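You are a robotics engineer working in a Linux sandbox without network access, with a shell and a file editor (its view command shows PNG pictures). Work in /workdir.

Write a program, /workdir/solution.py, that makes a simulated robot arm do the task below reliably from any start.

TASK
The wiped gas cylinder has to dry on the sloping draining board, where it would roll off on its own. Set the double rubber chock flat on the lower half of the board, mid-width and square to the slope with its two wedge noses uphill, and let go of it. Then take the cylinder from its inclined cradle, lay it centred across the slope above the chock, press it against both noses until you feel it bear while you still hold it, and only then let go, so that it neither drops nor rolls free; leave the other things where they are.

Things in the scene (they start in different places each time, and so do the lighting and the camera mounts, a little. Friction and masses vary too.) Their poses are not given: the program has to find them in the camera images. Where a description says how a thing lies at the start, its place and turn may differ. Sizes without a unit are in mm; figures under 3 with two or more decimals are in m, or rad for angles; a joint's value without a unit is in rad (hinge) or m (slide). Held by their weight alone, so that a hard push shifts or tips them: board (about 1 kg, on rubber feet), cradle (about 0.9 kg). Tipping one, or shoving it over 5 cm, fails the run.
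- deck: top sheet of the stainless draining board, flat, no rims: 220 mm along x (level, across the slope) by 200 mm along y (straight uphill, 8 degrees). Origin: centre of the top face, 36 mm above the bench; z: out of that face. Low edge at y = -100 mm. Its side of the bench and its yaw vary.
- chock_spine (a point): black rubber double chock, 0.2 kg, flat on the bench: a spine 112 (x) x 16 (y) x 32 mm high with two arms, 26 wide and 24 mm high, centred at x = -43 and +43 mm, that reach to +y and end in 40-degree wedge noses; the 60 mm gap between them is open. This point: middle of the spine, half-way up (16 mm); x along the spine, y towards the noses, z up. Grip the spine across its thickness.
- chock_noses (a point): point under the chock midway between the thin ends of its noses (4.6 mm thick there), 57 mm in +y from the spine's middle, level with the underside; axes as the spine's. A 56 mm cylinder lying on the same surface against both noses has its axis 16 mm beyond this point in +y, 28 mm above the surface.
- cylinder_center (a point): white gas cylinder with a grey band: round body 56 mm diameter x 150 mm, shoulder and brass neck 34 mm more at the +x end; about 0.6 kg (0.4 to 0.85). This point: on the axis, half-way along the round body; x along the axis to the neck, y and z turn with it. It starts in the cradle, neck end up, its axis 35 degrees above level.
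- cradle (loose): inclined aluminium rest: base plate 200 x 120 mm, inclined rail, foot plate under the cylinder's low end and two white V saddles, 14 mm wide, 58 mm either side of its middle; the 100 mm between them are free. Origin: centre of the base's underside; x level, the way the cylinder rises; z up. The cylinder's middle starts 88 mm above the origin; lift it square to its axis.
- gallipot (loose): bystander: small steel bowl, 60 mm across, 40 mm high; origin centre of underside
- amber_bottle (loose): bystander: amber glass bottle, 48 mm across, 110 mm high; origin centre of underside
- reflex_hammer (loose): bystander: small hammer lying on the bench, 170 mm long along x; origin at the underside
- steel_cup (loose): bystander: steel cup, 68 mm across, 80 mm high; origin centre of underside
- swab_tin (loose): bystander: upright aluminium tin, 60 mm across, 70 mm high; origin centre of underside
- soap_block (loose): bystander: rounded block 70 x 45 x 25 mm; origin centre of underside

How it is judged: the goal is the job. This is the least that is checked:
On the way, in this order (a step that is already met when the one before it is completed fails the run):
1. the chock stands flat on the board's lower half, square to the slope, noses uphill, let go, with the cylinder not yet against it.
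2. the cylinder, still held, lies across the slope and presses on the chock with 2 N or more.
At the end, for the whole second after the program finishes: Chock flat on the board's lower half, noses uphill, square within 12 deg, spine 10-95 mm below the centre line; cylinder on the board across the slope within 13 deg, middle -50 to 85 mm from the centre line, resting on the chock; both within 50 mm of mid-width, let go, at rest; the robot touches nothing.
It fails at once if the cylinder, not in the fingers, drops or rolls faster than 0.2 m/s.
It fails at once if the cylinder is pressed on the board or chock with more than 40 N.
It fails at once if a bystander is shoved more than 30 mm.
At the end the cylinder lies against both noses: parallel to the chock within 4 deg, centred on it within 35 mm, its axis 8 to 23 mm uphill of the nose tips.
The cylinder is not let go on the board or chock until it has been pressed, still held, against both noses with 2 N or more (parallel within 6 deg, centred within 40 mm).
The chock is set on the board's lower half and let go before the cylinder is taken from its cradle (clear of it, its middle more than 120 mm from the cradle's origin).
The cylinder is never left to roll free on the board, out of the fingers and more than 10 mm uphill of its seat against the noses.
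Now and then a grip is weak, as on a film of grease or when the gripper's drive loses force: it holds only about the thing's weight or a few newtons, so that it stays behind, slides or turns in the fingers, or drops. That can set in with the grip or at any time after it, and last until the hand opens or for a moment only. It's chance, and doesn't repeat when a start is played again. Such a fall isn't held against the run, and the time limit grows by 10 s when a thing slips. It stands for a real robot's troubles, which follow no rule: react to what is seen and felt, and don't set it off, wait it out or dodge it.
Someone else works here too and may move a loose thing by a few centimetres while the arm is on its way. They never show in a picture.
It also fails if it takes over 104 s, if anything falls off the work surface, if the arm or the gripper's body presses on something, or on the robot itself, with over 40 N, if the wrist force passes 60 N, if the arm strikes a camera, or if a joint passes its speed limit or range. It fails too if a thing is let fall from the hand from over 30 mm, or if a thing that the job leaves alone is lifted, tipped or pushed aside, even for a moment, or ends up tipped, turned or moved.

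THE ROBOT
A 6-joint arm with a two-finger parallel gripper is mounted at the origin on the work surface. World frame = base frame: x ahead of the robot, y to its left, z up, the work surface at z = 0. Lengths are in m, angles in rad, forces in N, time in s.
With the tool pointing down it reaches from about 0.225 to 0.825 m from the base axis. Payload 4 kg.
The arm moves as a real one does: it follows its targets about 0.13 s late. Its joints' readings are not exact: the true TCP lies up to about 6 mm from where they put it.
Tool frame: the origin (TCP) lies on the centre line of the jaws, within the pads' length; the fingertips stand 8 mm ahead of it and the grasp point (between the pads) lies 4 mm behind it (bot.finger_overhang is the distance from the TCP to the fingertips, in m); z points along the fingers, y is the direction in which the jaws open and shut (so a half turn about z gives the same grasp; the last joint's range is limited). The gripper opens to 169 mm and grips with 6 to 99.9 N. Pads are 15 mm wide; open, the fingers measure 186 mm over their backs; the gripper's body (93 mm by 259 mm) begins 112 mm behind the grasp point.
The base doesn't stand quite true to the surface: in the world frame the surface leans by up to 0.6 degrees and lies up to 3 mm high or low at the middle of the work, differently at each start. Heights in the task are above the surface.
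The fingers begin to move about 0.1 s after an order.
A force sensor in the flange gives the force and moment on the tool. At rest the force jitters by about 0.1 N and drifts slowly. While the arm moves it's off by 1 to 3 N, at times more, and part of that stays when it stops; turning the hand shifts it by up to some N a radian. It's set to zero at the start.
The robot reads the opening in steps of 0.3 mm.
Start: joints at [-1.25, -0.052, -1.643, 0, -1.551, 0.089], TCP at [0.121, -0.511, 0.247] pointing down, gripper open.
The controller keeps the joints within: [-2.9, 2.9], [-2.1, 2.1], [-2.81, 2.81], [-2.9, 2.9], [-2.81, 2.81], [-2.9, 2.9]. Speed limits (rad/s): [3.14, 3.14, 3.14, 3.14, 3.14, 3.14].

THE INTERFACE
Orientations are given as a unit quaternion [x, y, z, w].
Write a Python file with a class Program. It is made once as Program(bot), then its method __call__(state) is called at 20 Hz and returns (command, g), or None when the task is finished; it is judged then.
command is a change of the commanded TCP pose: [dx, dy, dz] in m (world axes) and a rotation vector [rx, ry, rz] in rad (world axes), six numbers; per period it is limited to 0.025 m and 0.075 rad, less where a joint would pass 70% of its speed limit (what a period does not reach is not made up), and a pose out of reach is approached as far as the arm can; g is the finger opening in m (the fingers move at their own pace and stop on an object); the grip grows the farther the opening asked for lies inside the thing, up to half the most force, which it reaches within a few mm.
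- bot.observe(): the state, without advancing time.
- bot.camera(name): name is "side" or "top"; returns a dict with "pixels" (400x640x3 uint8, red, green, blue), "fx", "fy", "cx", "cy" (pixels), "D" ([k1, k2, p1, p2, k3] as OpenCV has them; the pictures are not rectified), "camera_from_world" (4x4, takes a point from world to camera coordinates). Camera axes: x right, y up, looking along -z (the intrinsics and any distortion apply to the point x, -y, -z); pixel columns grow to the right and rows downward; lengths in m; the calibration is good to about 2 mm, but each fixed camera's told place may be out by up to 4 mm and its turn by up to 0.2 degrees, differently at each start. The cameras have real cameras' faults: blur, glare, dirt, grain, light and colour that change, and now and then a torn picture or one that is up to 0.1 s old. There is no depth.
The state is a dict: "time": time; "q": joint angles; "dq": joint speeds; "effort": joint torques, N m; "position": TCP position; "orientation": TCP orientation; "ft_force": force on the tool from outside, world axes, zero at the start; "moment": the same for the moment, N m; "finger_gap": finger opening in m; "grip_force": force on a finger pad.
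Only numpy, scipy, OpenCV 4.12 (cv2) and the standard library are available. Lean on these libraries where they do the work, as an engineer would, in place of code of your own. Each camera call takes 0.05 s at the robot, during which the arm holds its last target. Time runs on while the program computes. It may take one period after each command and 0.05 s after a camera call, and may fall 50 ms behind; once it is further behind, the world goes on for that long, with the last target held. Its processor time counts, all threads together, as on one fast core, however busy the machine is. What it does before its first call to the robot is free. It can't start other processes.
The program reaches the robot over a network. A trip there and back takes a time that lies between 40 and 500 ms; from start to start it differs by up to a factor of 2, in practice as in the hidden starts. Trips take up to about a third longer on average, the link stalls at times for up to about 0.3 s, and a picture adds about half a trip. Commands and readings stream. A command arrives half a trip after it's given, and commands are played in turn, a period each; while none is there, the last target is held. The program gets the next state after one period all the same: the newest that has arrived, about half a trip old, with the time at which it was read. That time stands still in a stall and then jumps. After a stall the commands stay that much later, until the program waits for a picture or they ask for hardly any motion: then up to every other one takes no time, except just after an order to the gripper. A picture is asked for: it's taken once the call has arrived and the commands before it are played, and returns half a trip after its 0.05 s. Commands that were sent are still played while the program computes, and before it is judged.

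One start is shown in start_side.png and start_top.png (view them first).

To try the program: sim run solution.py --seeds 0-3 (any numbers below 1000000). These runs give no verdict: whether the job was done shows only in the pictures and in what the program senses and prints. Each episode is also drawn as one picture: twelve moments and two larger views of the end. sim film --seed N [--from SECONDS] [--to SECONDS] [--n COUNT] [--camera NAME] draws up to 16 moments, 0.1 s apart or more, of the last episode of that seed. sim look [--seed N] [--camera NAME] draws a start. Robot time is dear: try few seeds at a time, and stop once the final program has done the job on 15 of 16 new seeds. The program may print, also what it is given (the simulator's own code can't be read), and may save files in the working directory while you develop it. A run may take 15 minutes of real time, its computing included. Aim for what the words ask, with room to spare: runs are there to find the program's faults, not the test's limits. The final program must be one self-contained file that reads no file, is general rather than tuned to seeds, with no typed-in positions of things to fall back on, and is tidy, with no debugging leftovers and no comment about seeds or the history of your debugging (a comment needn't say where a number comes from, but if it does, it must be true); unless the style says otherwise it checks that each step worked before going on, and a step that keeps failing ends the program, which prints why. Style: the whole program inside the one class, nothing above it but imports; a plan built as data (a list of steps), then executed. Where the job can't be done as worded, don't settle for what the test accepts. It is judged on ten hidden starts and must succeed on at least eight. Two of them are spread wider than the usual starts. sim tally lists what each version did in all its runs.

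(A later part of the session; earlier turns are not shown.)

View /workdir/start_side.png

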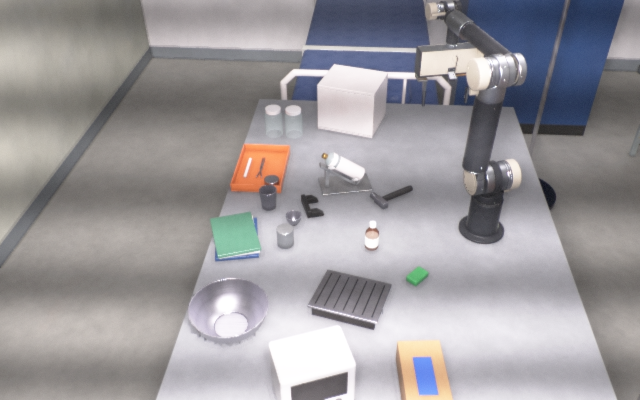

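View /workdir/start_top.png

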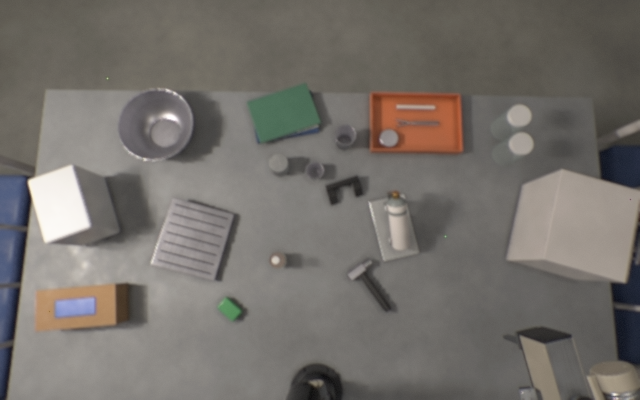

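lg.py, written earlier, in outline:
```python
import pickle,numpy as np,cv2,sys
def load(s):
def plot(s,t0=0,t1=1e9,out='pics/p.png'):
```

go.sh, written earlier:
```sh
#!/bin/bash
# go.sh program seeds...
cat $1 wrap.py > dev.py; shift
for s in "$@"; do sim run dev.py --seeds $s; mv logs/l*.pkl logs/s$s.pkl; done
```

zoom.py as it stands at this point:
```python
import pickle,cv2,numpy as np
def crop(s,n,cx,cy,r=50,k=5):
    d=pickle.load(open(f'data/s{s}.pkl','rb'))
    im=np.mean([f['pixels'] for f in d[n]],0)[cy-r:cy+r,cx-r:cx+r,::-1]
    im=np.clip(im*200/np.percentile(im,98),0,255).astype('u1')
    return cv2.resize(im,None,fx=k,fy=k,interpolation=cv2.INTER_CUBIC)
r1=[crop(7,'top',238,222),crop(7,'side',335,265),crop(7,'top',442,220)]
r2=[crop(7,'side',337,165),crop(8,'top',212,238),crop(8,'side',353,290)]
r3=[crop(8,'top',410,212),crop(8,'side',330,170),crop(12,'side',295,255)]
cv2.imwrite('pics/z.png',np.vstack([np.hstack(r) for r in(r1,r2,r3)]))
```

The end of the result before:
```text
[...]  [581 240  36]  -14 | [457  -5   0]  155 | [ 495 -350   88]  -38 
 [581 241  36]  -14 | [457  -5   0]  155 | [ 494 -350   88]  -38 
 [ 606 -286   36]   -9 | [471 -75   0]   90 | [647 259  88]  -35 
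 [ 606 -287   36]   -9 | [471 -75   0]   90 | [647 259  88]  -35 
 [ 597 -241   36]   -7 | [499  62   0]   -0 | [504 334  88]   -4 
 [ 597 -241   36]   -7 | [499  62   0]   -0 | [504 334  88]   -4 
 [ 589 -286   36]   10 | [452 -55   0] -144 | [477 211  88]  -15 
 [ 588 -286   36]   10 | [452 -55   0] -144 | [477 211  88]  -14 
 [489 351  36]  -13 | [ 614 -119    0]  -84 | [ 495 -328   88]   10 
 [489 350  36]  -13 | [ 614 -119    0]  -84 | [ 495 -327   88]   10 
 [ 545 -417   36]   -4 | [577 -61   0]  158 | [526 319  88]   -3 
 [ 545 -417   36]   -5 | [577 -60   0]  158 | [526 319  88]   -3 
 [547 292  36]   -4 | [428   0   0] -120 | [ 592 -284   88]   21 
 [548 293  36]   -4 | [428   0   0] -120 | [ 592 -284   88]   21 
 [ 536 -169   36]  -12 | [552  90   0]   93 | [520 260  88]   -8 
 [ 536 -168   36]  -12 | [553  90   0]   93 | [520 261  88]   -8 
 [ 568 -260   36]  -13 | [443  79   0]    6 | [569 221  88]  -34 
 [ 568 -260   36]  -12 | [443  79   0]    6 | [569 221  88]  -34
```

```bash
cd /workdir; cat head.py mot.py vis.py > v1.py; ./go.sh v1.py 0 2 3
```

```text
seed 0: stopped at 0.77 s: the program stopped with an error, or used up its computing time (0.77 s)
  peaks (forces smoothed over 0.04 s; joint_speed as a share of its limit): {'wrist_N': 0.04, 'joint_speed': 0.0}
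  printed:
    Traceback (most recent call last):
      File "/workdir/dev.py", line 837, in __call__
        s._log['st'].append((dict(st),s.cmd.copy(),None if r is None else r[1]))
                                      ^^^^^
    AttributeError: 'Program' object has no attribute 'cmd'
    DBG board [514. 298.  36.] -13.9 [0.33 0.46] [1. 1.] [ 2.8 -0.5]
    DBG chock [501. -37.   0.] 49.9 [0.27 0.52] [1. 1.] [1.8 1. ]
    DBG cylinder [ 552. -281.   88.] 22.8 [0.39 0.51] [1. 1.] [2. 1.]
1 run
seed 2: stopped at 0.61 s: the program stopped with an error, or used up its computing time (0.61 s)
  peaks (forces smoothed over 0.04 s; joint_speed as a share of its limit): {'wrist_N': 0.02, 'joint_speed': 0.0}
  printed:
    Traceback (most recent call last):
      File "/workdir/dev.py", line 837, in __call__
        s._log['st'].append((dict(st),s.cmd.copy(),None if r is None else r[1]))
                                      ^^^^^
    AttributeError: 'Program' object has no attribute 'cmd'
    DBG board [486. 172.  36.] -11.6 [0.4  0.43] [1. 1.] [-1.6  1.2]
    DBG chock [594. -60.   0.] 31.4 [0.37 0.48] [1. 1.] [-1.8  1.9]
    DBG cylinder [ 625. -276.   88.] 2.7 [0.48 0.59] [1. 1.] [-1.7  1.7]
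1 run
seed 3: stopped at 0.56 s: the program stopped with an error, or used up its computing time (0.56 s)
  peaks (forces smoothed over 0.04 s; joint_speed as a share of its limit): {'wrist_N': 0.02, 'joint_speed': 0.0}
  printed:
    Traceback (most recent call last):
      File "/workdir/dev.py", line 837, in __call__
        s._log['st'].append((dict(st),s.cmd.copy(),None if r is None else r[1]))
                                      ^^^^^
    AttributeError: 'Program' object has no attribute 'cmd'
    DBG board [ 614. -305.   36.] 2.4 [0.38 0.31] [1. 1.] [ 0.3 -0.7]
    DBG chock [627.  44.   0.] 56.4 [0.36 0.46] [1. 1.] [0.3 0. ]
    DBG cylinder [511. 258.  88.] -27.6 [0.39 0.59] [1. 1.] [ 0.8 -1. ]
1 run
mv: cannot stat 'logs/l*.pkl': No such file or directory
mv: cannot stat 'logs/l*.pkl': No such file or directory
mv: cannot stat 'logs/l*.pkl': No such file or directory
```

```bash
cd /workdir; sed -i 's/s.cmd.copy/s.target.copy/' wrap.py; ./go.sh v1.py 0 2
```

```text
seed 0: ran (62.26 s, 1.7 s of it while the program computed)
  peaks (forces smoothed over 0.04 s; joint_speed as a share of its limit): {'wrist_N': 14.63, 'joint_speed': 0.59}
  printed:
    DBG board [514. 298.  36.] -13.9 [0.33 0.46] [1. 1.] [ 2.8 -0.5]
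    DBG chock [501. -37.   0.] 49.9 [0.27 0.52] [1. 1.] [1.8 1. ]
    DBG cylinder [ 552. -281.   88.] 22.8 [0.39 0.51] [1. 1.] [2. 1.]
    DBG cal side [1.75 0.25] 0.57
    DBG unmoved 0.5256409041689997 0.5229405851153177 [0.85964912] [-0.0001  0.      0.    ] 0.11026497385859868
    DBG delta [-0.3  1.9 -1.5]
    DBG cal side [0.25 0.75] 0.47
    DBG unmoved 0.46165021412833485 0.4660791486659084 [1.] [-0.0001  0.0003 -0.    ] -0.16910632383014043
    DBG delta [-6.9 -3.3  2.3]
    DBG cal top [1.  1.5] 0.45
    DBG cal side [2.75 1.  ] 0.53
    DBG board [514. 298.  36.] -14.1 [0.19 0.28] [1. 1.] [2.5 0.3]
    25.2 s: 'reach for the cylinder' failed: the board cannot be made out in the pictures
    DBG board [514. 298.  36.] -14.1 [0.19 0.3 ] [1. 1.] [2.6 0.2]
    DBG chock [499. 239.  27.] -14.4 [0.22 0.3 ] [1. 1.] [3.2 1.1]
    DBG cylinder [ 553. -282.   88.] 23.2 [0.39 0.51] [1. 1.] [1.9 1. ]
    DBG cal top [1.25 1.75] 0.45
    DBG cal side [2.75 1.  ] 0.53
    DBG cylinder [ 553. -282.   88.] 23.6 [0.37 0.49] [0.9  0.96] [2. 1.]
    DBG delta [4.  3.7 1.8]
    DBG delta [1.9 3.1 2.2]
    DBG chock local [0.0056 0.0008 0.0011] -0.7244942259490706
    DBG cal side [0.5 0.5] 0.46
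    DBG unmoved 0.28317478667279267 0.26679092189328063 [0.88405797] [-0.0002  0.0047  0.    ] -1.9302193251664064
    DBG in hand 0.6278627176866525 [-0.0092 -0.     -0.0001] 11.46574673462862
    DBG delta [-1.8  3.4  1.5]
    DBG chock local [0.002  0.0001 0.0005] -0.7244942259490706
    DBG delta [-1.8  3.4  1.5]
    DBG chock local [0.002  0.0001 0.0005] -0.7244942259490706
    DBG touch 0.002599828588891998 [-0.68 -0.89 10.07  0.19  0.5   0.08]
    DBG 0.053 49.94621705263853 0.055074 [-1.38 -1.06 14.05  0.18  0.85  0.21]
    DBG 0.054 45.96637012436986 0.055074 [-1.25 -0.94 13.99  0.18  0.83  0.21]
    DBG 0.055 20.633533895015717 0.055348 [-1.13 -1.   13.79  0.2   0.84  0.21]
    DBG delta [-1.8  3.4  1.5]
    DBG chock local [0.002  0.0001 0.0005] -0.7244942259490706
    DBG -0.0  Fy 0.7  My -0.05  N 13.7
    DBG 0.0  Fy 0.7  My -0.09  N 13.6
    DBG 0.0  Fy 0.9  My 0.19  N 15.6
    DBG 0.0  Fy 1.5  My 0.80  N 21.0
    DBG 0.1  Fy 1.7  My 1.71  N 20.2
    DBG 0.2  Fy 2.7  My 2.94  N 19.9
    DBG 0.2  Fy 2.8  My 3.24  N 20.4
    DBG 0.5  Fy 3.7  My 4.29  N 19.7
    DBG 1.8  Fy 4.2  My 4.30  N 20.2
    DBG 3.1  Fy 4.4  My 4.38  N 20.6
    DBG 4.3  Fy 4.8  My 4.45  N 20.8
    DBG 5.5  Fy 4.0  My 4.29  N 20.2
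    DBG 6.8  Fy 4.0  My 4.33  N 20.6
    DBG 7.9  Fy 4.3  My 4.42  N 21.4
    DBG 9.2  Fy 4.9  My 4.52  N 20.9
    DBG 10.4  Fy 4.8  My 4.46  N 20.8
    DBG 11.7  Fy 4.8  My 4.44  N 20.1
    DBG 12.9  Fy 4.7  My 4.41  N 19.9
    DBG 14.2  Fy 4.8  My 4.47  N 20.3
    DBG 14.4  Fy 6.1  My 6.25  N 19.9
    DBG 15.7  Fy 6.0  My 6.13  N 19.6
    DBG 16.9  Fy 5.5  My 6.03  N 18.8
    DBG 18.2  Fy 5.8  My 6.08  N 19.6
    DBG 19.4  Fy 6.4  My 6.17  N 20.2
    DBG cal side [0.5 0.5] 0.48
    DBG result 0.6560574655397747 [ 8.50974021e-04 -3.59310285e-03  4.85647593e-05] 0.4266874538435777
    60.7 s: done, the cylinder rests against the chock.
seed 0 drawn, picture: /workdir/pics/film_26_0.png
1 run
seed 2: ran (57.28 s, 1.83 s of it while the program computed)
  peaks (forces smoothed over 0.04 s; joint_speed as a share of its limit): {'wrist_N': 16.32, 'joint_speed': 0.45}; upsets: ['chock was moved 19 mm at 3.3 s']
  printed:
    DBG board [486. 172.  36.] -11.6 [0.4  0.43] [1. 1.] [-1.6  1.2]
    DBG chock [594. -60.   0.] 31.4 [0.37 0.48] [1. 1.] [-1.8  1.9]
    DBG cylinder [ 625. -276.   88.] 2.7 [0.48 0.59] [1. 1.] [-1.7  1.7]
    DBG cal side [-2.  1.] 0.52
    DBG unmoved 0.48293122347437817 0.48159802428998677 [0.91071429] [ 0.0088 -0.016   0.    ] -1.3029619166599202
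    4.9 s: 'reach for the chock' failed: the chock has been moved
    DBG board [485. 172.  36.] -11.6 [0.4  0.43] [1. 1.] [-1.6  1. ]
    DBG chock [610. -69.   0.] 31.0 [0.37 0.49] [1. 1.] [-2.   1.9]
    DBG cylinder [ 625. -276.   88.] 2.7 [0.48 0.59] [1. 1.] [-1.7  1.7]
    DBG cal side [-2.    0.75] 0.53
    DBG unmoved 0.48577560922268126 0.48152280365790817 [0.91071429] [ 0.0001 -0.0002  0.    ] -0.06588393683870167
    DBG delta [-0.4  2.9 -2.3]
    DBG cal side [-3.75  1.5 ] 0.36
    DBG unmoved 0.43333545010530083 0.4359029996141276 [1.] [ 0.0001 -0.0005  0.0001] -0.1375909065961351
    DBG delta [-6.4 -1.6  1.2]
    DBG cal top [1.   1.25] 0.41
    DBG cal side [-0.75  1.25] 0.48
    DBG board [486. 171.  36.] -11.3 [0.21 0.27] [1. 1.] [-1.7  1.5]
    DBG chock [471. 114.  28.] -12.5 [0.37 0.35] [1. 1.] [-1.1  2. ]
    DBG cylinder [ 625. -272.   88.] -0.1 [0.38 0.55] [0.81 0.94] [-1.5  1.3]
    DBG delta [3.1 3.1 1.4]
    DBG delta [ 2.4  3.4 -0.5]
    DBG chock local [0.0045 0.0013 0.0009] -0.9734121557831992
    DBG cal side [-3.5  1.5] 0.39
    DBG unmoved 0.3362397124679247 0.3299894546497764 [0.87301587] [-0.0002 -0.0013  0.    ] -0.7373027787108887
    DBG in hand 0.5781267197360823 [-0.0027  0.      0.0009] -2.258627726114411
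    DBG delta [-2.5  3.1  1. ]
    DBG chock local [-0.0002  0.0001  0.0025] -0.9734121557831992
    DBG delta [-2.5  3.1  1. ]
    DBG chock local [-0.0002  0.0001  0.0025] -0.9734121557831992
    DBG touch 0.002442617655647083 [-3.22 -1.08 15.64  0.08  0.81  0.11]
    DBG 0.053 49.49490012601018 0.055348 [-3.37 -0.96 15.69  0.06  0.84  0.12]
    DBG 0.054 49.49470633640885 0.055348 [-3.36 -0.96 15.83  0.06  0.83  0.11]
    DBG 0.055 29.20754618360661 0.055622 [-3.22 -0.99 15.2   0.07  0.78  0.11]
    DBG delta [-2.5  3.1  1. ]
    DBG chock local [-0.0002  0.0001  0.0025] -0.9734121557831992
    DBG 0.0  Fy 0.7  My -0.30  N 15.6
    DBG 0.0  Fy 0.8  My -0.33  N 15.6
    DBG 0.0  Fy 1.1  My 0.13  N 19.4
    DBG 0.0  Fy 1.7  My 1.02  N 21.1
    DBG 0.1  Fy 3.3  My 2.82  N 20.1
    DBG 0.9  Fy 3.7  My 3.90  N 19.5
    DBG 2.1  Fy 4.1  My 4.10  N 18.7
    DBG 3.3  Fy 4.6  My 4.12  N 18.0
    DBG 4.6  Fy 4.4  My 4.13  N 17.7
    DBG 5.7  Fy 4.2  My 4.11  N 18.4
    DBG 6.9  Fy 4.5  My 4.11  N 17.7
    DBG 8.0  Fy 5.0  My 4.09  N 17.9
    DBG 9.2  Fy 4.8  My 4.11  N 17.4
    DBG 10.4  Fy 4.3  My 4.14  N 17.3
    DBG 11.2  Fy 5.8  My 5.02  N 17.1
    DBG 12.3  Fy 5.4  My 5.21  N 17.6
    DBG 13.5  Fy 5.7  My 5.26  N 17.5
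    DBG 14.8  Fy 6.0  My 5.30  N 17.8
    DBG 16.0  Fy 5.9  My 5.40  N 17.0
    DBG 17.2  Fy 6.2  My 5.54  N 17.5
    DBG 18.3  Fy 6.8  My 5.83  N 16.5
    DBG 19.7  Fy 6.3  My 5.77  N 17.1
    DBG 20.9  Fy 5.8  My 5.71  N 16.8
    DBG 22.1  Fy 6.7  My 5.80  N 17.1
    DBG cal side [-3.  1.] 0.34
    DBG result 0.6306390530882678 [-1.31053382e-03 -3.17411289e-03  4.14758651e-05] 3.8842787632699776
    55.8 s: done, the cylinder rests against the chock.
seed 2 drawn, picture: /workdir/pics/film_27_2.png
1 run
```

```bash
cd /workdir; cat > zz.py <<'E'
from lg import *
exec(open('v1.py').read())
p=Program(None)
def zoom(items,out='pics/z.png',r=45,k=4,cols=4):
    ims=[]
    for s,i in items:
        n,st,f=load(s)[1][i]; v=p.make_view(n,f); p.state=st; T=p.tool(); K=np.array([[f["fx"], 0, f["cx"]], [0, f["fy"], f["cy"]], [0, 0, 1]])
        c=p.project(v.P,T[:3,3]).round()
        im=cv2.resize(cv2.getRectSubPix(cv2.undistort(f['pixels'],K,f['D'])[...,::-1].copy(),(2*r+1,2*r+1),tuple(c)),None,fx=k,fy=k,interpolation=cv2.INTER_CUBIC)
        u=[tuple(((p.project(v.P,p.apply(T,(x,0,-.005)))-c+r+.5)*k-.5).round().astype(int).tolist()) for x in(-.075,.1)]; cv2.line(im,*u,(0,0,255)); cv2.putText(im,'%s %.1f'%(s,st['time']),(5,15),0,.5,(0,255,255)); ims.append(im)
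    while len(ims)%cols: ims.append(ims[0]*0)
    cv2.imwrite(out,np.vstack([np.hstack(ims[i:i+cols]) for i in range(0,len(ims),cols)]))
E
python3 -c "
from zz import *
zoom([(s,i) for s in(0,2) for i in(-4,-3,-2,-1)]); plot(0,29,48)"
```

View /workdir/pics/z.png

View /workdir/pics/p.png

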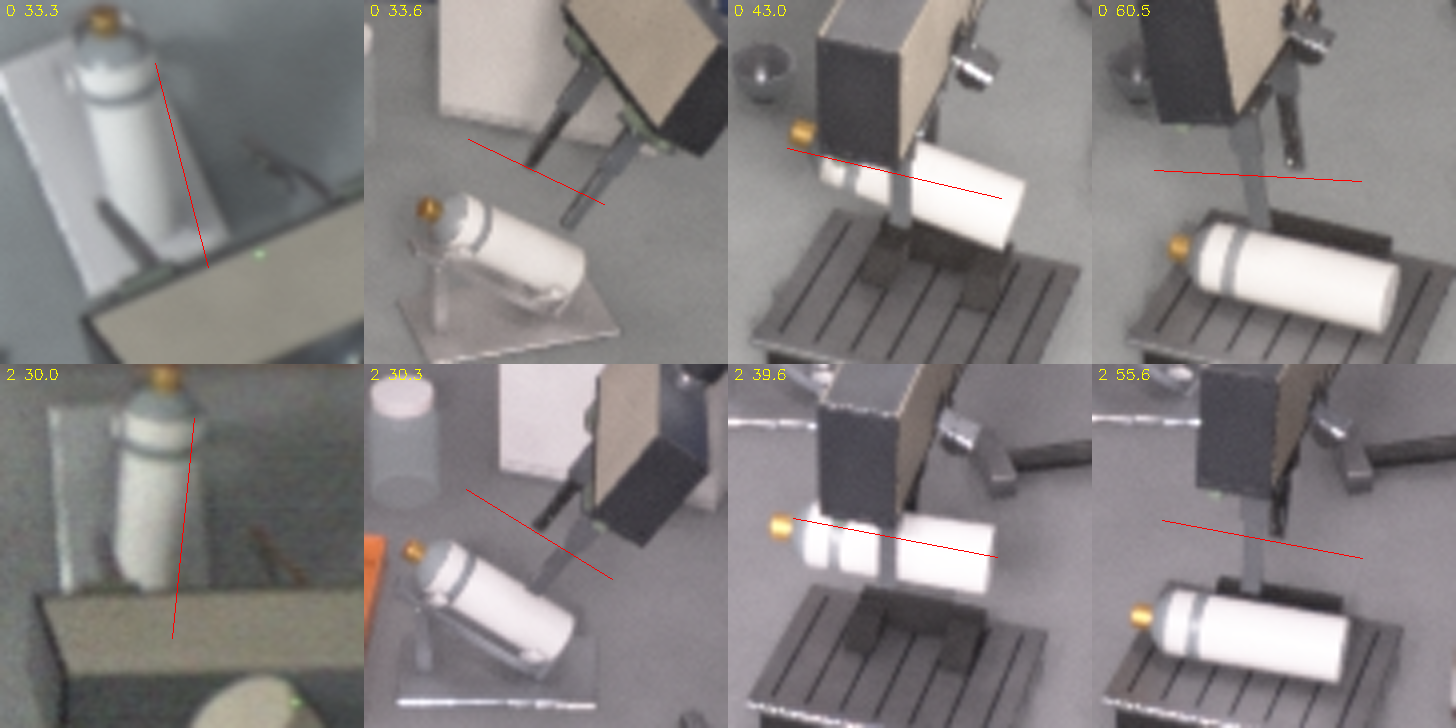

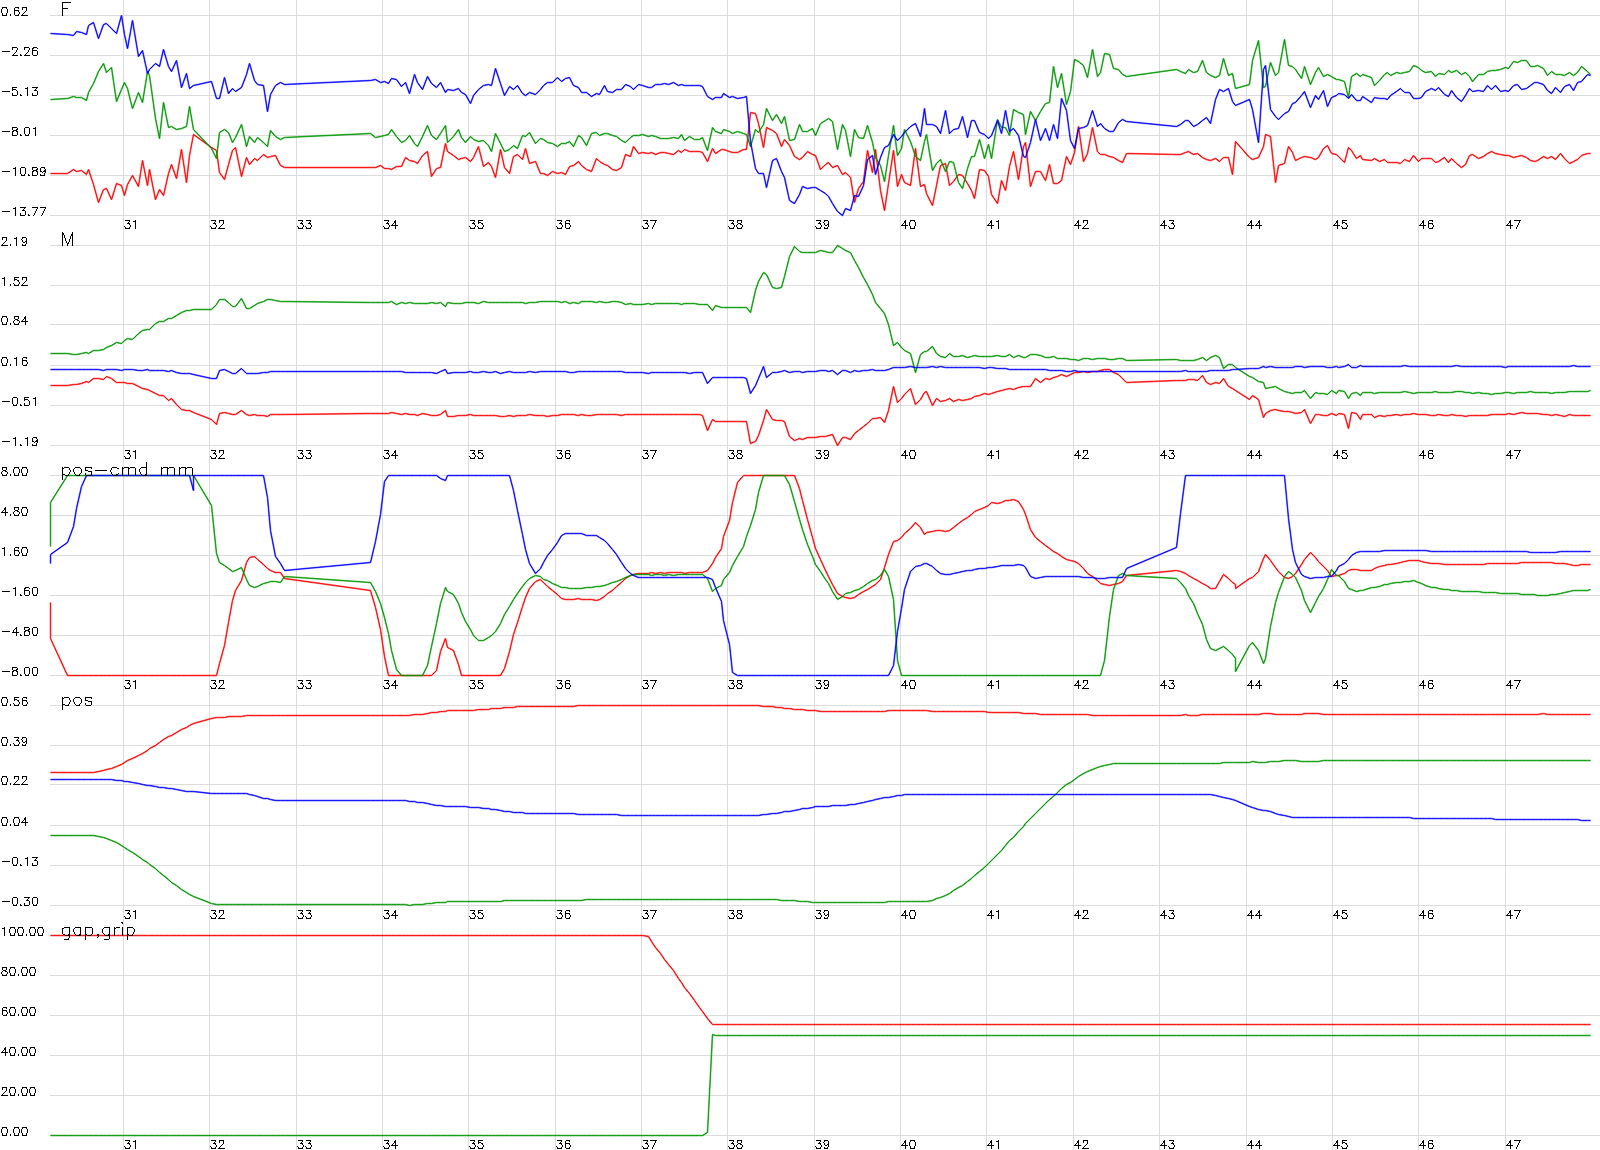

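```bash
cd /workdir; python3 -c "
from lg import *
from scipy.spatial.transform import Rotation as R
np.set_printoptions(suppress=True,linewidth=200)
for s,t0,t1,k in((1,47.2,52,3),(2,44.5,52,4)):
  st=[x for x in load(s)[0] if t0<x[0]['time']<t1]
  A=st[0][1][:3,:3]; o=st[0][0]['position']; f0=st[0][0]['ft_force']; q0=st[0][0]['q']
  for x,T,g in st[::k]: print('%.2f'%x['time'],((x['position']-o)@A*1e3).round(2),((T[:3,3]-o)@A*1e3).round(2),((x['ft_force']-f0)@A).round(1),x['effort'].round(1),(1e3*(x['q']-q0)).round(1))
  print()
for x,T,g in load(2)[0]:
  if 3<x['time']<3.6: print(x['time'],x['position'])
"
```

```text
47.23 [0. 0. 0.] [1.44 0.53 1.76] [0. 0. 0.] [  1.8 -26.2  20.2  -0.2  -0.1  -0.1] [0. 0. 0. 0. 0. 0.]
47.37 [0.01 0.01 0.54] [1.44 0.53 2.36] [0.2 0.2 0.2] [  1.8 -26.2  20.1  -0.2  -0.1  -0.1] [ 0.1  0.3 -0.7  0.   1.  -0.1]
47.52 [-0.02  0.03  1.15] [1.44 0.53 2.96] [0.2 0.3 0.1] [  1.8 -26.2  20.1  -0.2  -0.1  -0.1] [ 0.2  0.7 -1.5  0.   2.1 -0.1]
47.68 [-0.    0.07  1.66] [1.44 0.53 3.56] [ 0.2  0.4 -0.8] [  1.9 -25.9  19.9  -0.2  -0.1  -0.1] [ 0.2  1.  -2.1  0.   3.2 -0.1]
47.83 [0.05 0.14 1.89] [1.44 0.53 4.16] [ 0.1 -0.5 -4. ] [  2.  -24.7  18.8  -0.2   0.2  -0.1] [ 0.3  1.  -2.5 -0.   3.9 -0.1]
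47.98 [0.13 0.24 1.92] [1.44 0.53 4.16] [-0.1 -1.3 -7.6] [  2.2 -23.2  17.4  -0.2   0.5  -0.1] [ 0.3  0.9 -2.6 -0.   4.5 -0.1]
48.13 [0.14 0.26 1.97] [1.44 0.53 4.16] [ -0.2  -1.4 -12.3] [  2.4 -20.8  15.2  -0.1   0.6  -0.1] [ 0.4  0.8 -2.8 -0.1  4.8 -0.1]
48.28 [0.16 0.24 2.02] [1.44 0.53 4.16] [  0.1  -1.4 -14.4] [  2.5 -20.1  14.3  -0.1   0.6  -0.1] [ 0.4  0.8 -3.  -0.1  4.9 -0.1]
48.42 [0.15 0.24 2.02] [1.44 0.53 4.16] [  0.   -1.5 -14.6] [  2.4 -20.2  14.3  -0.1   0.6  -0.1] [ 0.4  0.8 -3.  -0.1  4.9 -0.1]
48.57 [0.15 0.24 2.02] [1.44 0.53 4.16] [ -0.1  -1.3 -14.6] [  2.5 -20.1  14.3  -0.1   0.6  -0.1] [ 0.4  0.8 -3.  -0.1  4.9 -0.1]
48.72 [0.15 0.24 2.02] [1.44 0.53 4.16] [ -0.1  -1.4 -14.4] [  2.4 -20.1  14.3  -0.1   0.6  -0.1] [ 0.4  0.8 -3.  -0.1  4.9 -0.1]
48.88 [0.15 0.24 2.02] [1.44 0.53 4.16] [  0.1  -1.4 -14.3] [  2.4 -20.2  14.3  -0.1   0.6  -0.1] [ 0.4  0.8 -3.  -0.1  4.9 -0.1]
49.03 [0.15 0.27 1.99] [1.44 0.53 4.16] [ -0.3  -1.6 -14.6] [  2.4 -20.1  14.3  -0.1   0.6  -0.1] [ 0.4  0.8 -2.9 -0.1  4.9 -0.1]
49.16 [0.15 0.23 2.03] [1.44 0.53 3.39] [  0.1  -1.3 -14.6] [  2.5 -20.1  14.3  -0.1   0.6  -0.1] [ 0.4  0.8 -3.  -0.1  4.9 -0.1]
49.33 [0.17 0.23 2.02] [1.44 0.53 2.26] [  0.1  -1.4 -14.5] [  2.5 -20.1  14.3  -0.1   0.6  -0.1] [ 0.4  0.8 -3.  -0.1  4.9 -0.1]
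49.48 [0.15 0.24 2.01] [1.44 0.53 2.16] [  0.2  -1.5 -14.6] [  2.3 -20.7  15.   -0.1   0.4  -0.1] [ 0.4  0.8 -3.  -0.1  4.9 -0.1]
49.62 [0.14 0.24 2.01] [1.44 0.53 2.16] [ -0.1  -1.4 -14.6] [  2.  -22.6  17.5  -0.1  -0.4  -0.1] [ 0.4  0.8 -3.  -0.1  4.9 -0.1]
49.78 [0.15 0.23 2.01] [1.44 0.53 2.16] [  0.1  -1.1 -14.6] [  1.9 -23.   18.5  -0.1  -0.6  -0.1] [ 0.4  0.8 -3.  -0.1  4.9 -0.1]
49.92 [0.15 0.22 2.03] [1.44 0.53 2.16] [ -0.1  -1.2 -14.7] [  2.  -23.   18.5  -0.1  -0.6  -0.1] [ 0.4  0.8 -3.  -0.1  4.9 -0.1]
50.08 [0.15 0.25 2.02] [1.44 0.53 2.16] [  0.1  -1.3 -14.4] [  1.9 -22.9  18.5  -0.1  -0.6  -0.1] [ 0.4  0.8 -3.  -0.1  4.9 -0.1]
50.23 [0.16 0.25 2.01] [1.44 1.13 2.16] [ -0.   -1.1 -14.5] [  2.  -22.9  18.5  -0.1  -0.6  -0.1] [ 0.4  0.8 -2.9 -0.1  4.9 -0.1]
50.38 [0.14 0.24 2.02] [1.44 1.73 2.16] [ -0.1  -1.1 -14.7] [  1.9 -22.9  18.5  -0.1  -0.6  -0.1] [ 0.4  0.8 -3.  -0.1  4.9 -0.1]
50.52 [0.15 0.25 2.  ] [1.44 2.33 2.16] [ -0.1  -1.2 -14.9] [  1.1 -20.9  19.6  -0.1  -0.6  -0.1] [ 0.4  0.8 -2.9 -0.1  4.9 -0.2]
50.67 [0.13 0.25 2.03] [1.44 2.93 2.16] [ -0.1  -1.2 -16. ] [  0.1 -18.8  21.3  -0.2  -0.6  -0.2] [ 0.4  0.9 -2.9 -0.1  4.9 -0.4]
50.81 [0.15 0.26 2.01] [1.44 3.53 2.16] [  0.   -1.1 -15.8] [ -0.9 -18.9  21.3  -0.2  -0.6  -0.2] [ 0.4  1.6 -2.1 -0.1  4.1 -0.7]
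50.98 [0.13 0.32 2.04] [1.44 4.13 2.16] [  0.6  -2.5 -15.8] [ -1.5 -18.9  21.2  -0.2  -0.5  -0.2] [ 0.2  2.9 -0.8 -0.   2.8 -1.7]
51.13 [0.16 0.51 2.03] [1.44 4.73 2.16] [  0.7  -3.6 -16. ] [ -1.7 -18.7  21.3  -0.2  -0.2  -0.1] [-0.   3.9  0.3  0.   1.9 -2.7]
51.27 [0.23 0.83 2.04] [1.44 5.33 2.16] [  0.   -3.9 -15.4] [ -1.7 -18.7  21.3  -0.3  -0.1  -0.1] [-0.3  5.   1.4  0.   1.6 -3.6]
51.43 [0.31 1.37 2.05] [1.44 5.93 2.16] [ -0.1  -3.9 -15.6] [ -1.7 -18.7  21.4  -0.3  -0.1  -0.1] [-0.9  6.2  2.6  0.   1.5 -4.8]
51.57 [0.38 1.85 2.04] [1.44 6.53 2.16] [ -0.3  -3.6 -15.2] [ -1.7 -18.7  21.3  -0.3  -0.1  -0.1] [-1.4  7.3  3.7  0.   1.4 -5.8]
51.73 [0.51 2.4  2.02] [1.44 7.13 2.16] [ -0.   -4.2 -15.2] [ -1.7 -18.7  21.3  -0.4  -0.1  -0.1] [-1.9  8.4  4.9  0.   1.3 -7. ]
51.88 [0.59 2.96 2.04] [1.44 7.73 2.16] [  0.   -4.3 -15.7] [ -1.7 -18.7  21.3  -0.4  -0.1  -0.1] [-2.5  9.7  6.2 -0.   1.3 -8.2]

44.52 [0. 0. 0.] [-1.2   0.12  1.85] [0. 0. 0.] [  1.7 -13.6  15.6   0.    2.3   0.1] [0. 0. 0. 0. 0. 0.]
44.72 [ 0.03 -0.02 -0.04] [-1.2   0.12  1.85] [ 0.3 -0.2 -0.1] [  1.7 -13.5  15.6   0.    2.3   0. ] [ 0. -0.  0. -0.  0.  0.]
44.90 [ 0.01 -0.01 -0.04] [-1.2   0.12  1.85] [-0.  -0.1 -0.1] [  1.7 -13.6  15.6   0.    2.2   0. ] [ 0. -0.  0. -0. -0.  0.]
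45.12 [-0.01 -0.01 -0.  ] [-1.2   0.12  1.85] [ 0.1 -0.3 -0.2] [  1.7 -13.6  15.6   0.    2.2   0. ] [ 0. -0. -0. -0.  0.  0.]
45.32 [ 0.02 -0.01 -0.02] [-1.2   0.12  1.85] [ 0.2 -0.3 -0.2] [  1.7 -13.6  15.6   0.    2.2   0. ] [ 0. -0.  0. -0.  0.  0.]
45.49 [ 0.01 -0.02 -0.02] [-1.2   0.12  1.85] [ 0.4 -0.4  0.4] [  1.7 -13.6  15.6   0.    2.2   0. ] [ 0.  -0.   0.   0.   0.   0.1]
45.71 [ 0.01 -0.01 -0.01] [-1.2   0.12  1.85] [ 0.3 -0.2  0.1] [  1.7 -13.6  15.6   0.1   2.3   0. ] [ 0.  -0.   0.   0.   0.   0.1]
45.92 [-0.   -0.01  0.01] [-1.2   0.12  1.85] [ 0.4 -0.3  0.5] [  1.7 -13.6  15.6   0.1   2.3   0.1] [ 0.  -0.  -0.  -0.   0.   0.1]
46.12 [ 0.01 -0.   -0.02] [-1.2   0.12  1.85] [-0.  -0.5  0. ] [  1.7 -13.5  15.6   0.    2.2   0. ] [-0.  -0.   0.   0.  -0.  -0.1]
46.32 [ 0.01  0.01 -0.01] [-1.2   0.62  1.85] [ 0.2 -0.4  0.1] [  1.7 -13.5  15.6   0.1   2.2   0.1] [-0.  -0.   0.  -0.  -0.  -0.1]
46.52 [ 0.    0.02 -0.01] [-1.2   1.62  1.85] [-0.1 -0.4  0.1] [  1.7 -13.6  15.6   0.    2.2   0. ] [-0.  -0.  -0.  -0.  -0.  -0.1]
46.72 [0.01 0.02 0.03] [-1.2   2.62  1.85] [-0.  -0.6 -2.7] [ -1.1 -16.1  14.2   0.1   2.2  -0.1] [-0.1 -0.1 -0.1  0.   0.1 -0.1]
46.92 [0.   0.03 0.04] [-1.2   3.62  1.85] [ 0.2 -1.4 -5.3] [ -1.7 -17.6  12.9   0.    2.1  -0.1] [-0.2 -0.3 -0.4  0.3  0.4 -0.5]
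47.12 [-0.02  0.03  0.04] [-1.2   4.62  1.86] [ 0.9 -1.6 -4.9] [ -1.7 -17.5  12.5  -0.    1.7  -0.1] [-0.3 -1.2 -1.3  0.5  1.4 -0.6]
47.32 [0.01 0.13 0.03] [-1.2   5.62  1.86] [ 0.8 -3.2 -4.4] [ -2.6 -17.5  12.1  -0.6   1.3  -0.1] [-1.4 -2.2 -2.3  1.9  2.4 -2.3]
47.52 [0.26 0.66 0.03] [-1.2   6.62  1.86] [ 1.  -3.1 -3.8] [ -2.6 -17.7  12.   -0.7   1.   -0.1] [-2.8 -3.2 -3.5  2.5  3.5 -4.1]
47.72 [0.56 1.57 0.05] [-1.2   7.62  1.86] [ 2.2 -3.7 -3.2] [ -2.5 -17.8  11.9  -0.6   0.7  -0.1] [-4.5 -4.1 -4.7  2.5  4.2 -5.9]
47.92 [0.77 2.56 0.02] [-1.2   8.62  1.86] [ 2.7 -4.8 -2.6] [ -2.4 -17.9  11.9  -0.5   0.6  -0.1] [-6.3 -5.1 -5.9  2.5  4.7 -7.6]
48.12 [0.92 3.56 0.03] [-1.2   9.62  1.86] [ 3.3 -4.2 -2.4] [ -2.4 -17.9  11.9  -0.5   0.6  -0.1] [-8.  -6.  -7.1  2.5  5.  -9.4]
48.32 [1.07 4.55 0.04] [-1.2  10.62  1.86] [ 2.9 -4.3 -2. ] [ -2.4 -17.9  11.9  -0.4   0.6  -0.1] [ -9.7  -7.1  -8.4   2.5   5.4 -11.2]
48.52 [1.22 5.47 0.04] [-1.2  11.62  1.86] [ 3.2 -3.9 -2.7] [ -2.4 -17.8  11.9  -0.5   0.6  -0.1] [-11.4  -8.1  -9.6   2.7   5.9 -12.9]
48.71 [1.34 6.35 0.04] [-1.2  12.62  1.86] [ 3.1 -4.1 -2.1] [ -2.4 -17.8  11.9  -0.4   0.5  -0.1] [-13.   -9.  -10.8   2.8   6.3 -14.6]
48.91 [1.48 7.29 0.05] [-1.2  13.62  1.86] [ 2.5 -4.6 -2.3] [ -2.4 -17.8  11.9  -0.4   0.6  -0.1] [-14.7 -10.  -12.1   3.    6.7 -16.4]
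49.12 [1.61 8.27 0.06] [-1.2  14.62  1.86] [ 2.5 -4.8 -1.7] [ -2.4 -17.8  11.9  -0.4   0.6  -0.1] [-16.5 -11.1 -13.4   3.1   7.1 -18.2]
49.32 [1.74 9.21 0.08] [-1.2  15.62  1.86] [ 2.4 -4.4 -1.5] [ -2.4 -17.8  11.9  -0.4   0.6  -0.1] [-18.2 -12.  -14.6   3.3   7.5 -20. ]
49.52 [ 1.87 10.16  0.07] [-1.2  16.62  1.86] [ 3.  -4.  -1.5] [ -2.4 -17.8  11.9  -0.4   0.6  -0.1] [-19.9 -13.1 -15.9   3.4   7.9 -21.8]
49.72 [ 1.97 10.97  0.08] [-1.2  17.62  1.86] [ 2.9 -5.  -1.7] [ -2.6 -17.7  11.9  -0.6   0.5  -0.1] [-21.6 -14.  -17.1   3.8   8.4 -23.5]
49.91 [ 2.01 11.56  0.08] [-1.2  18.62  1.86] [ 2.5 -5.4 -1.6] [ -2.8 -17.7  11.8  -0.7   0.4  -0.2] [-23.  -15.  -18.1   4.5   8.8 -24.8]
50.11 [ 2.   12.53  0.07] [-1.2  19.62  1.86] [ 2.7 -5.  -1.7] [ -2.8 -17.7  11.8  -0.8   0.4  -0.2] [-24.7 -16.  -19.3   4.8   8.8 -26.5]
50.30 [ 1.99 13.49  0.08] [-1.2  20.62  1.86] [ 2.6 -5.7 -1.8] [ -2.8 -17.7  11.8  -0.8   0.4  -0.2] [-26.3 -16.9 -20.5   4.9   8.9 -28.2]
50.52 [ 1.97 14.55  0.1 ] [-1.2  21.62  1.86] [ 2.7 -5.6 -2.1] [ -2.8 -17.6  11.8  -0.8   0.4  -0.2] [-28.2 -18.  -21.8   5.1   8.9 -30.1]
50.72 [ 1.95 15.53  0.11] [-1.2  22.62  1.86] [ 3.2 -5.2 -1.4] [ -2.9 -17.6  11.8  -0.8   0.4  -0.2] [-29.9 -18.9 -23.    5.4   8.9 -31.9]
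50.92 [ 1.91 16.5   0.12] [-1.2  23.62  1.86] [ 2.7 -5.9 -1.7] [ -2.9 -17.6  11.8  -0.8   0.4  -0.2] [-31.5 -19.9 -24.3   5.6   8.8 -33.7]
51.11 [ 1.91 17.42  0.12] [-1.19 24.62  1.86] [ 2.3 -6.4 -1.4] [ -3.  -17.6  11.7  -0.9   0.4  -0.2] [-33.2 -20.8 -25.4   5.8   8.9 -35.4]
51.31 [ 1.97 18.32  0.12] [-1.19 25.62  1.86] [ 2.3 -6.3 -0.8] [ -3.1 -17.6  11.7  -0.9   0.3  -0.1] [-34.8 -21.8 -26.5   6.    9.1 -37.6]
51.51 [ 2.06 19.36  0.14] [-1.19 26.62  1.86] [ 3.3 -6.  -0.9] [ -3.1 -17.6  11.7  -0.8   0.3  -0.1] [-36.6 -22.7 -27.7   6.    9.3 -39.5]
51.72 [ 2.1  20.45  0.15] [-1.19 27.62  1.86] [ 2.8 -5.2 -1.3] [ -3.1 -17.6  11.7  -0.8   0.3  -0.1] [-38.4 -23.7 -29.    6.    9.3 -41.4]
51.92 [ 2.15 21.4   0.14] [-1.19 28.62  1.86] [ 2.5 -6.2 -1.2] [ -3.1 -17.6  11.7  -0.9   0.2  -0.1] [-40.2 -24.6 -30.1   6.3   9.5 -43.3]

3.0083 [ 0.45319291 -0.19033769  0.19943468]
3.075 [ 0.47023221 -0.17386041  0.19704233]
3.125 [ 0.4825239  -0.16193473  0.19533241]
3.1667 [ 0.49242281 -0.15235713  0.19396302]
3.225 [ 0.50563452 -0.13952633  0.19208243]
3.275 [ 0.516356   -0.12912194  0.19056232]
3.325 [ 0.52647609 -0.11929036  0.18911702]
3.375 [ 0.53595197 -0.11008107  0.18776576]
3.4167 [ 0.54334474 -0.10291808  0.18671722]
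3.475 [ 0.55283924 -0.09369245  0.18535521]
3.5167 [ 0.55901193 -0.08768405  0.1844792 ]
3.575 [ 0.56680886 -0.08021438  0.18340785]
```

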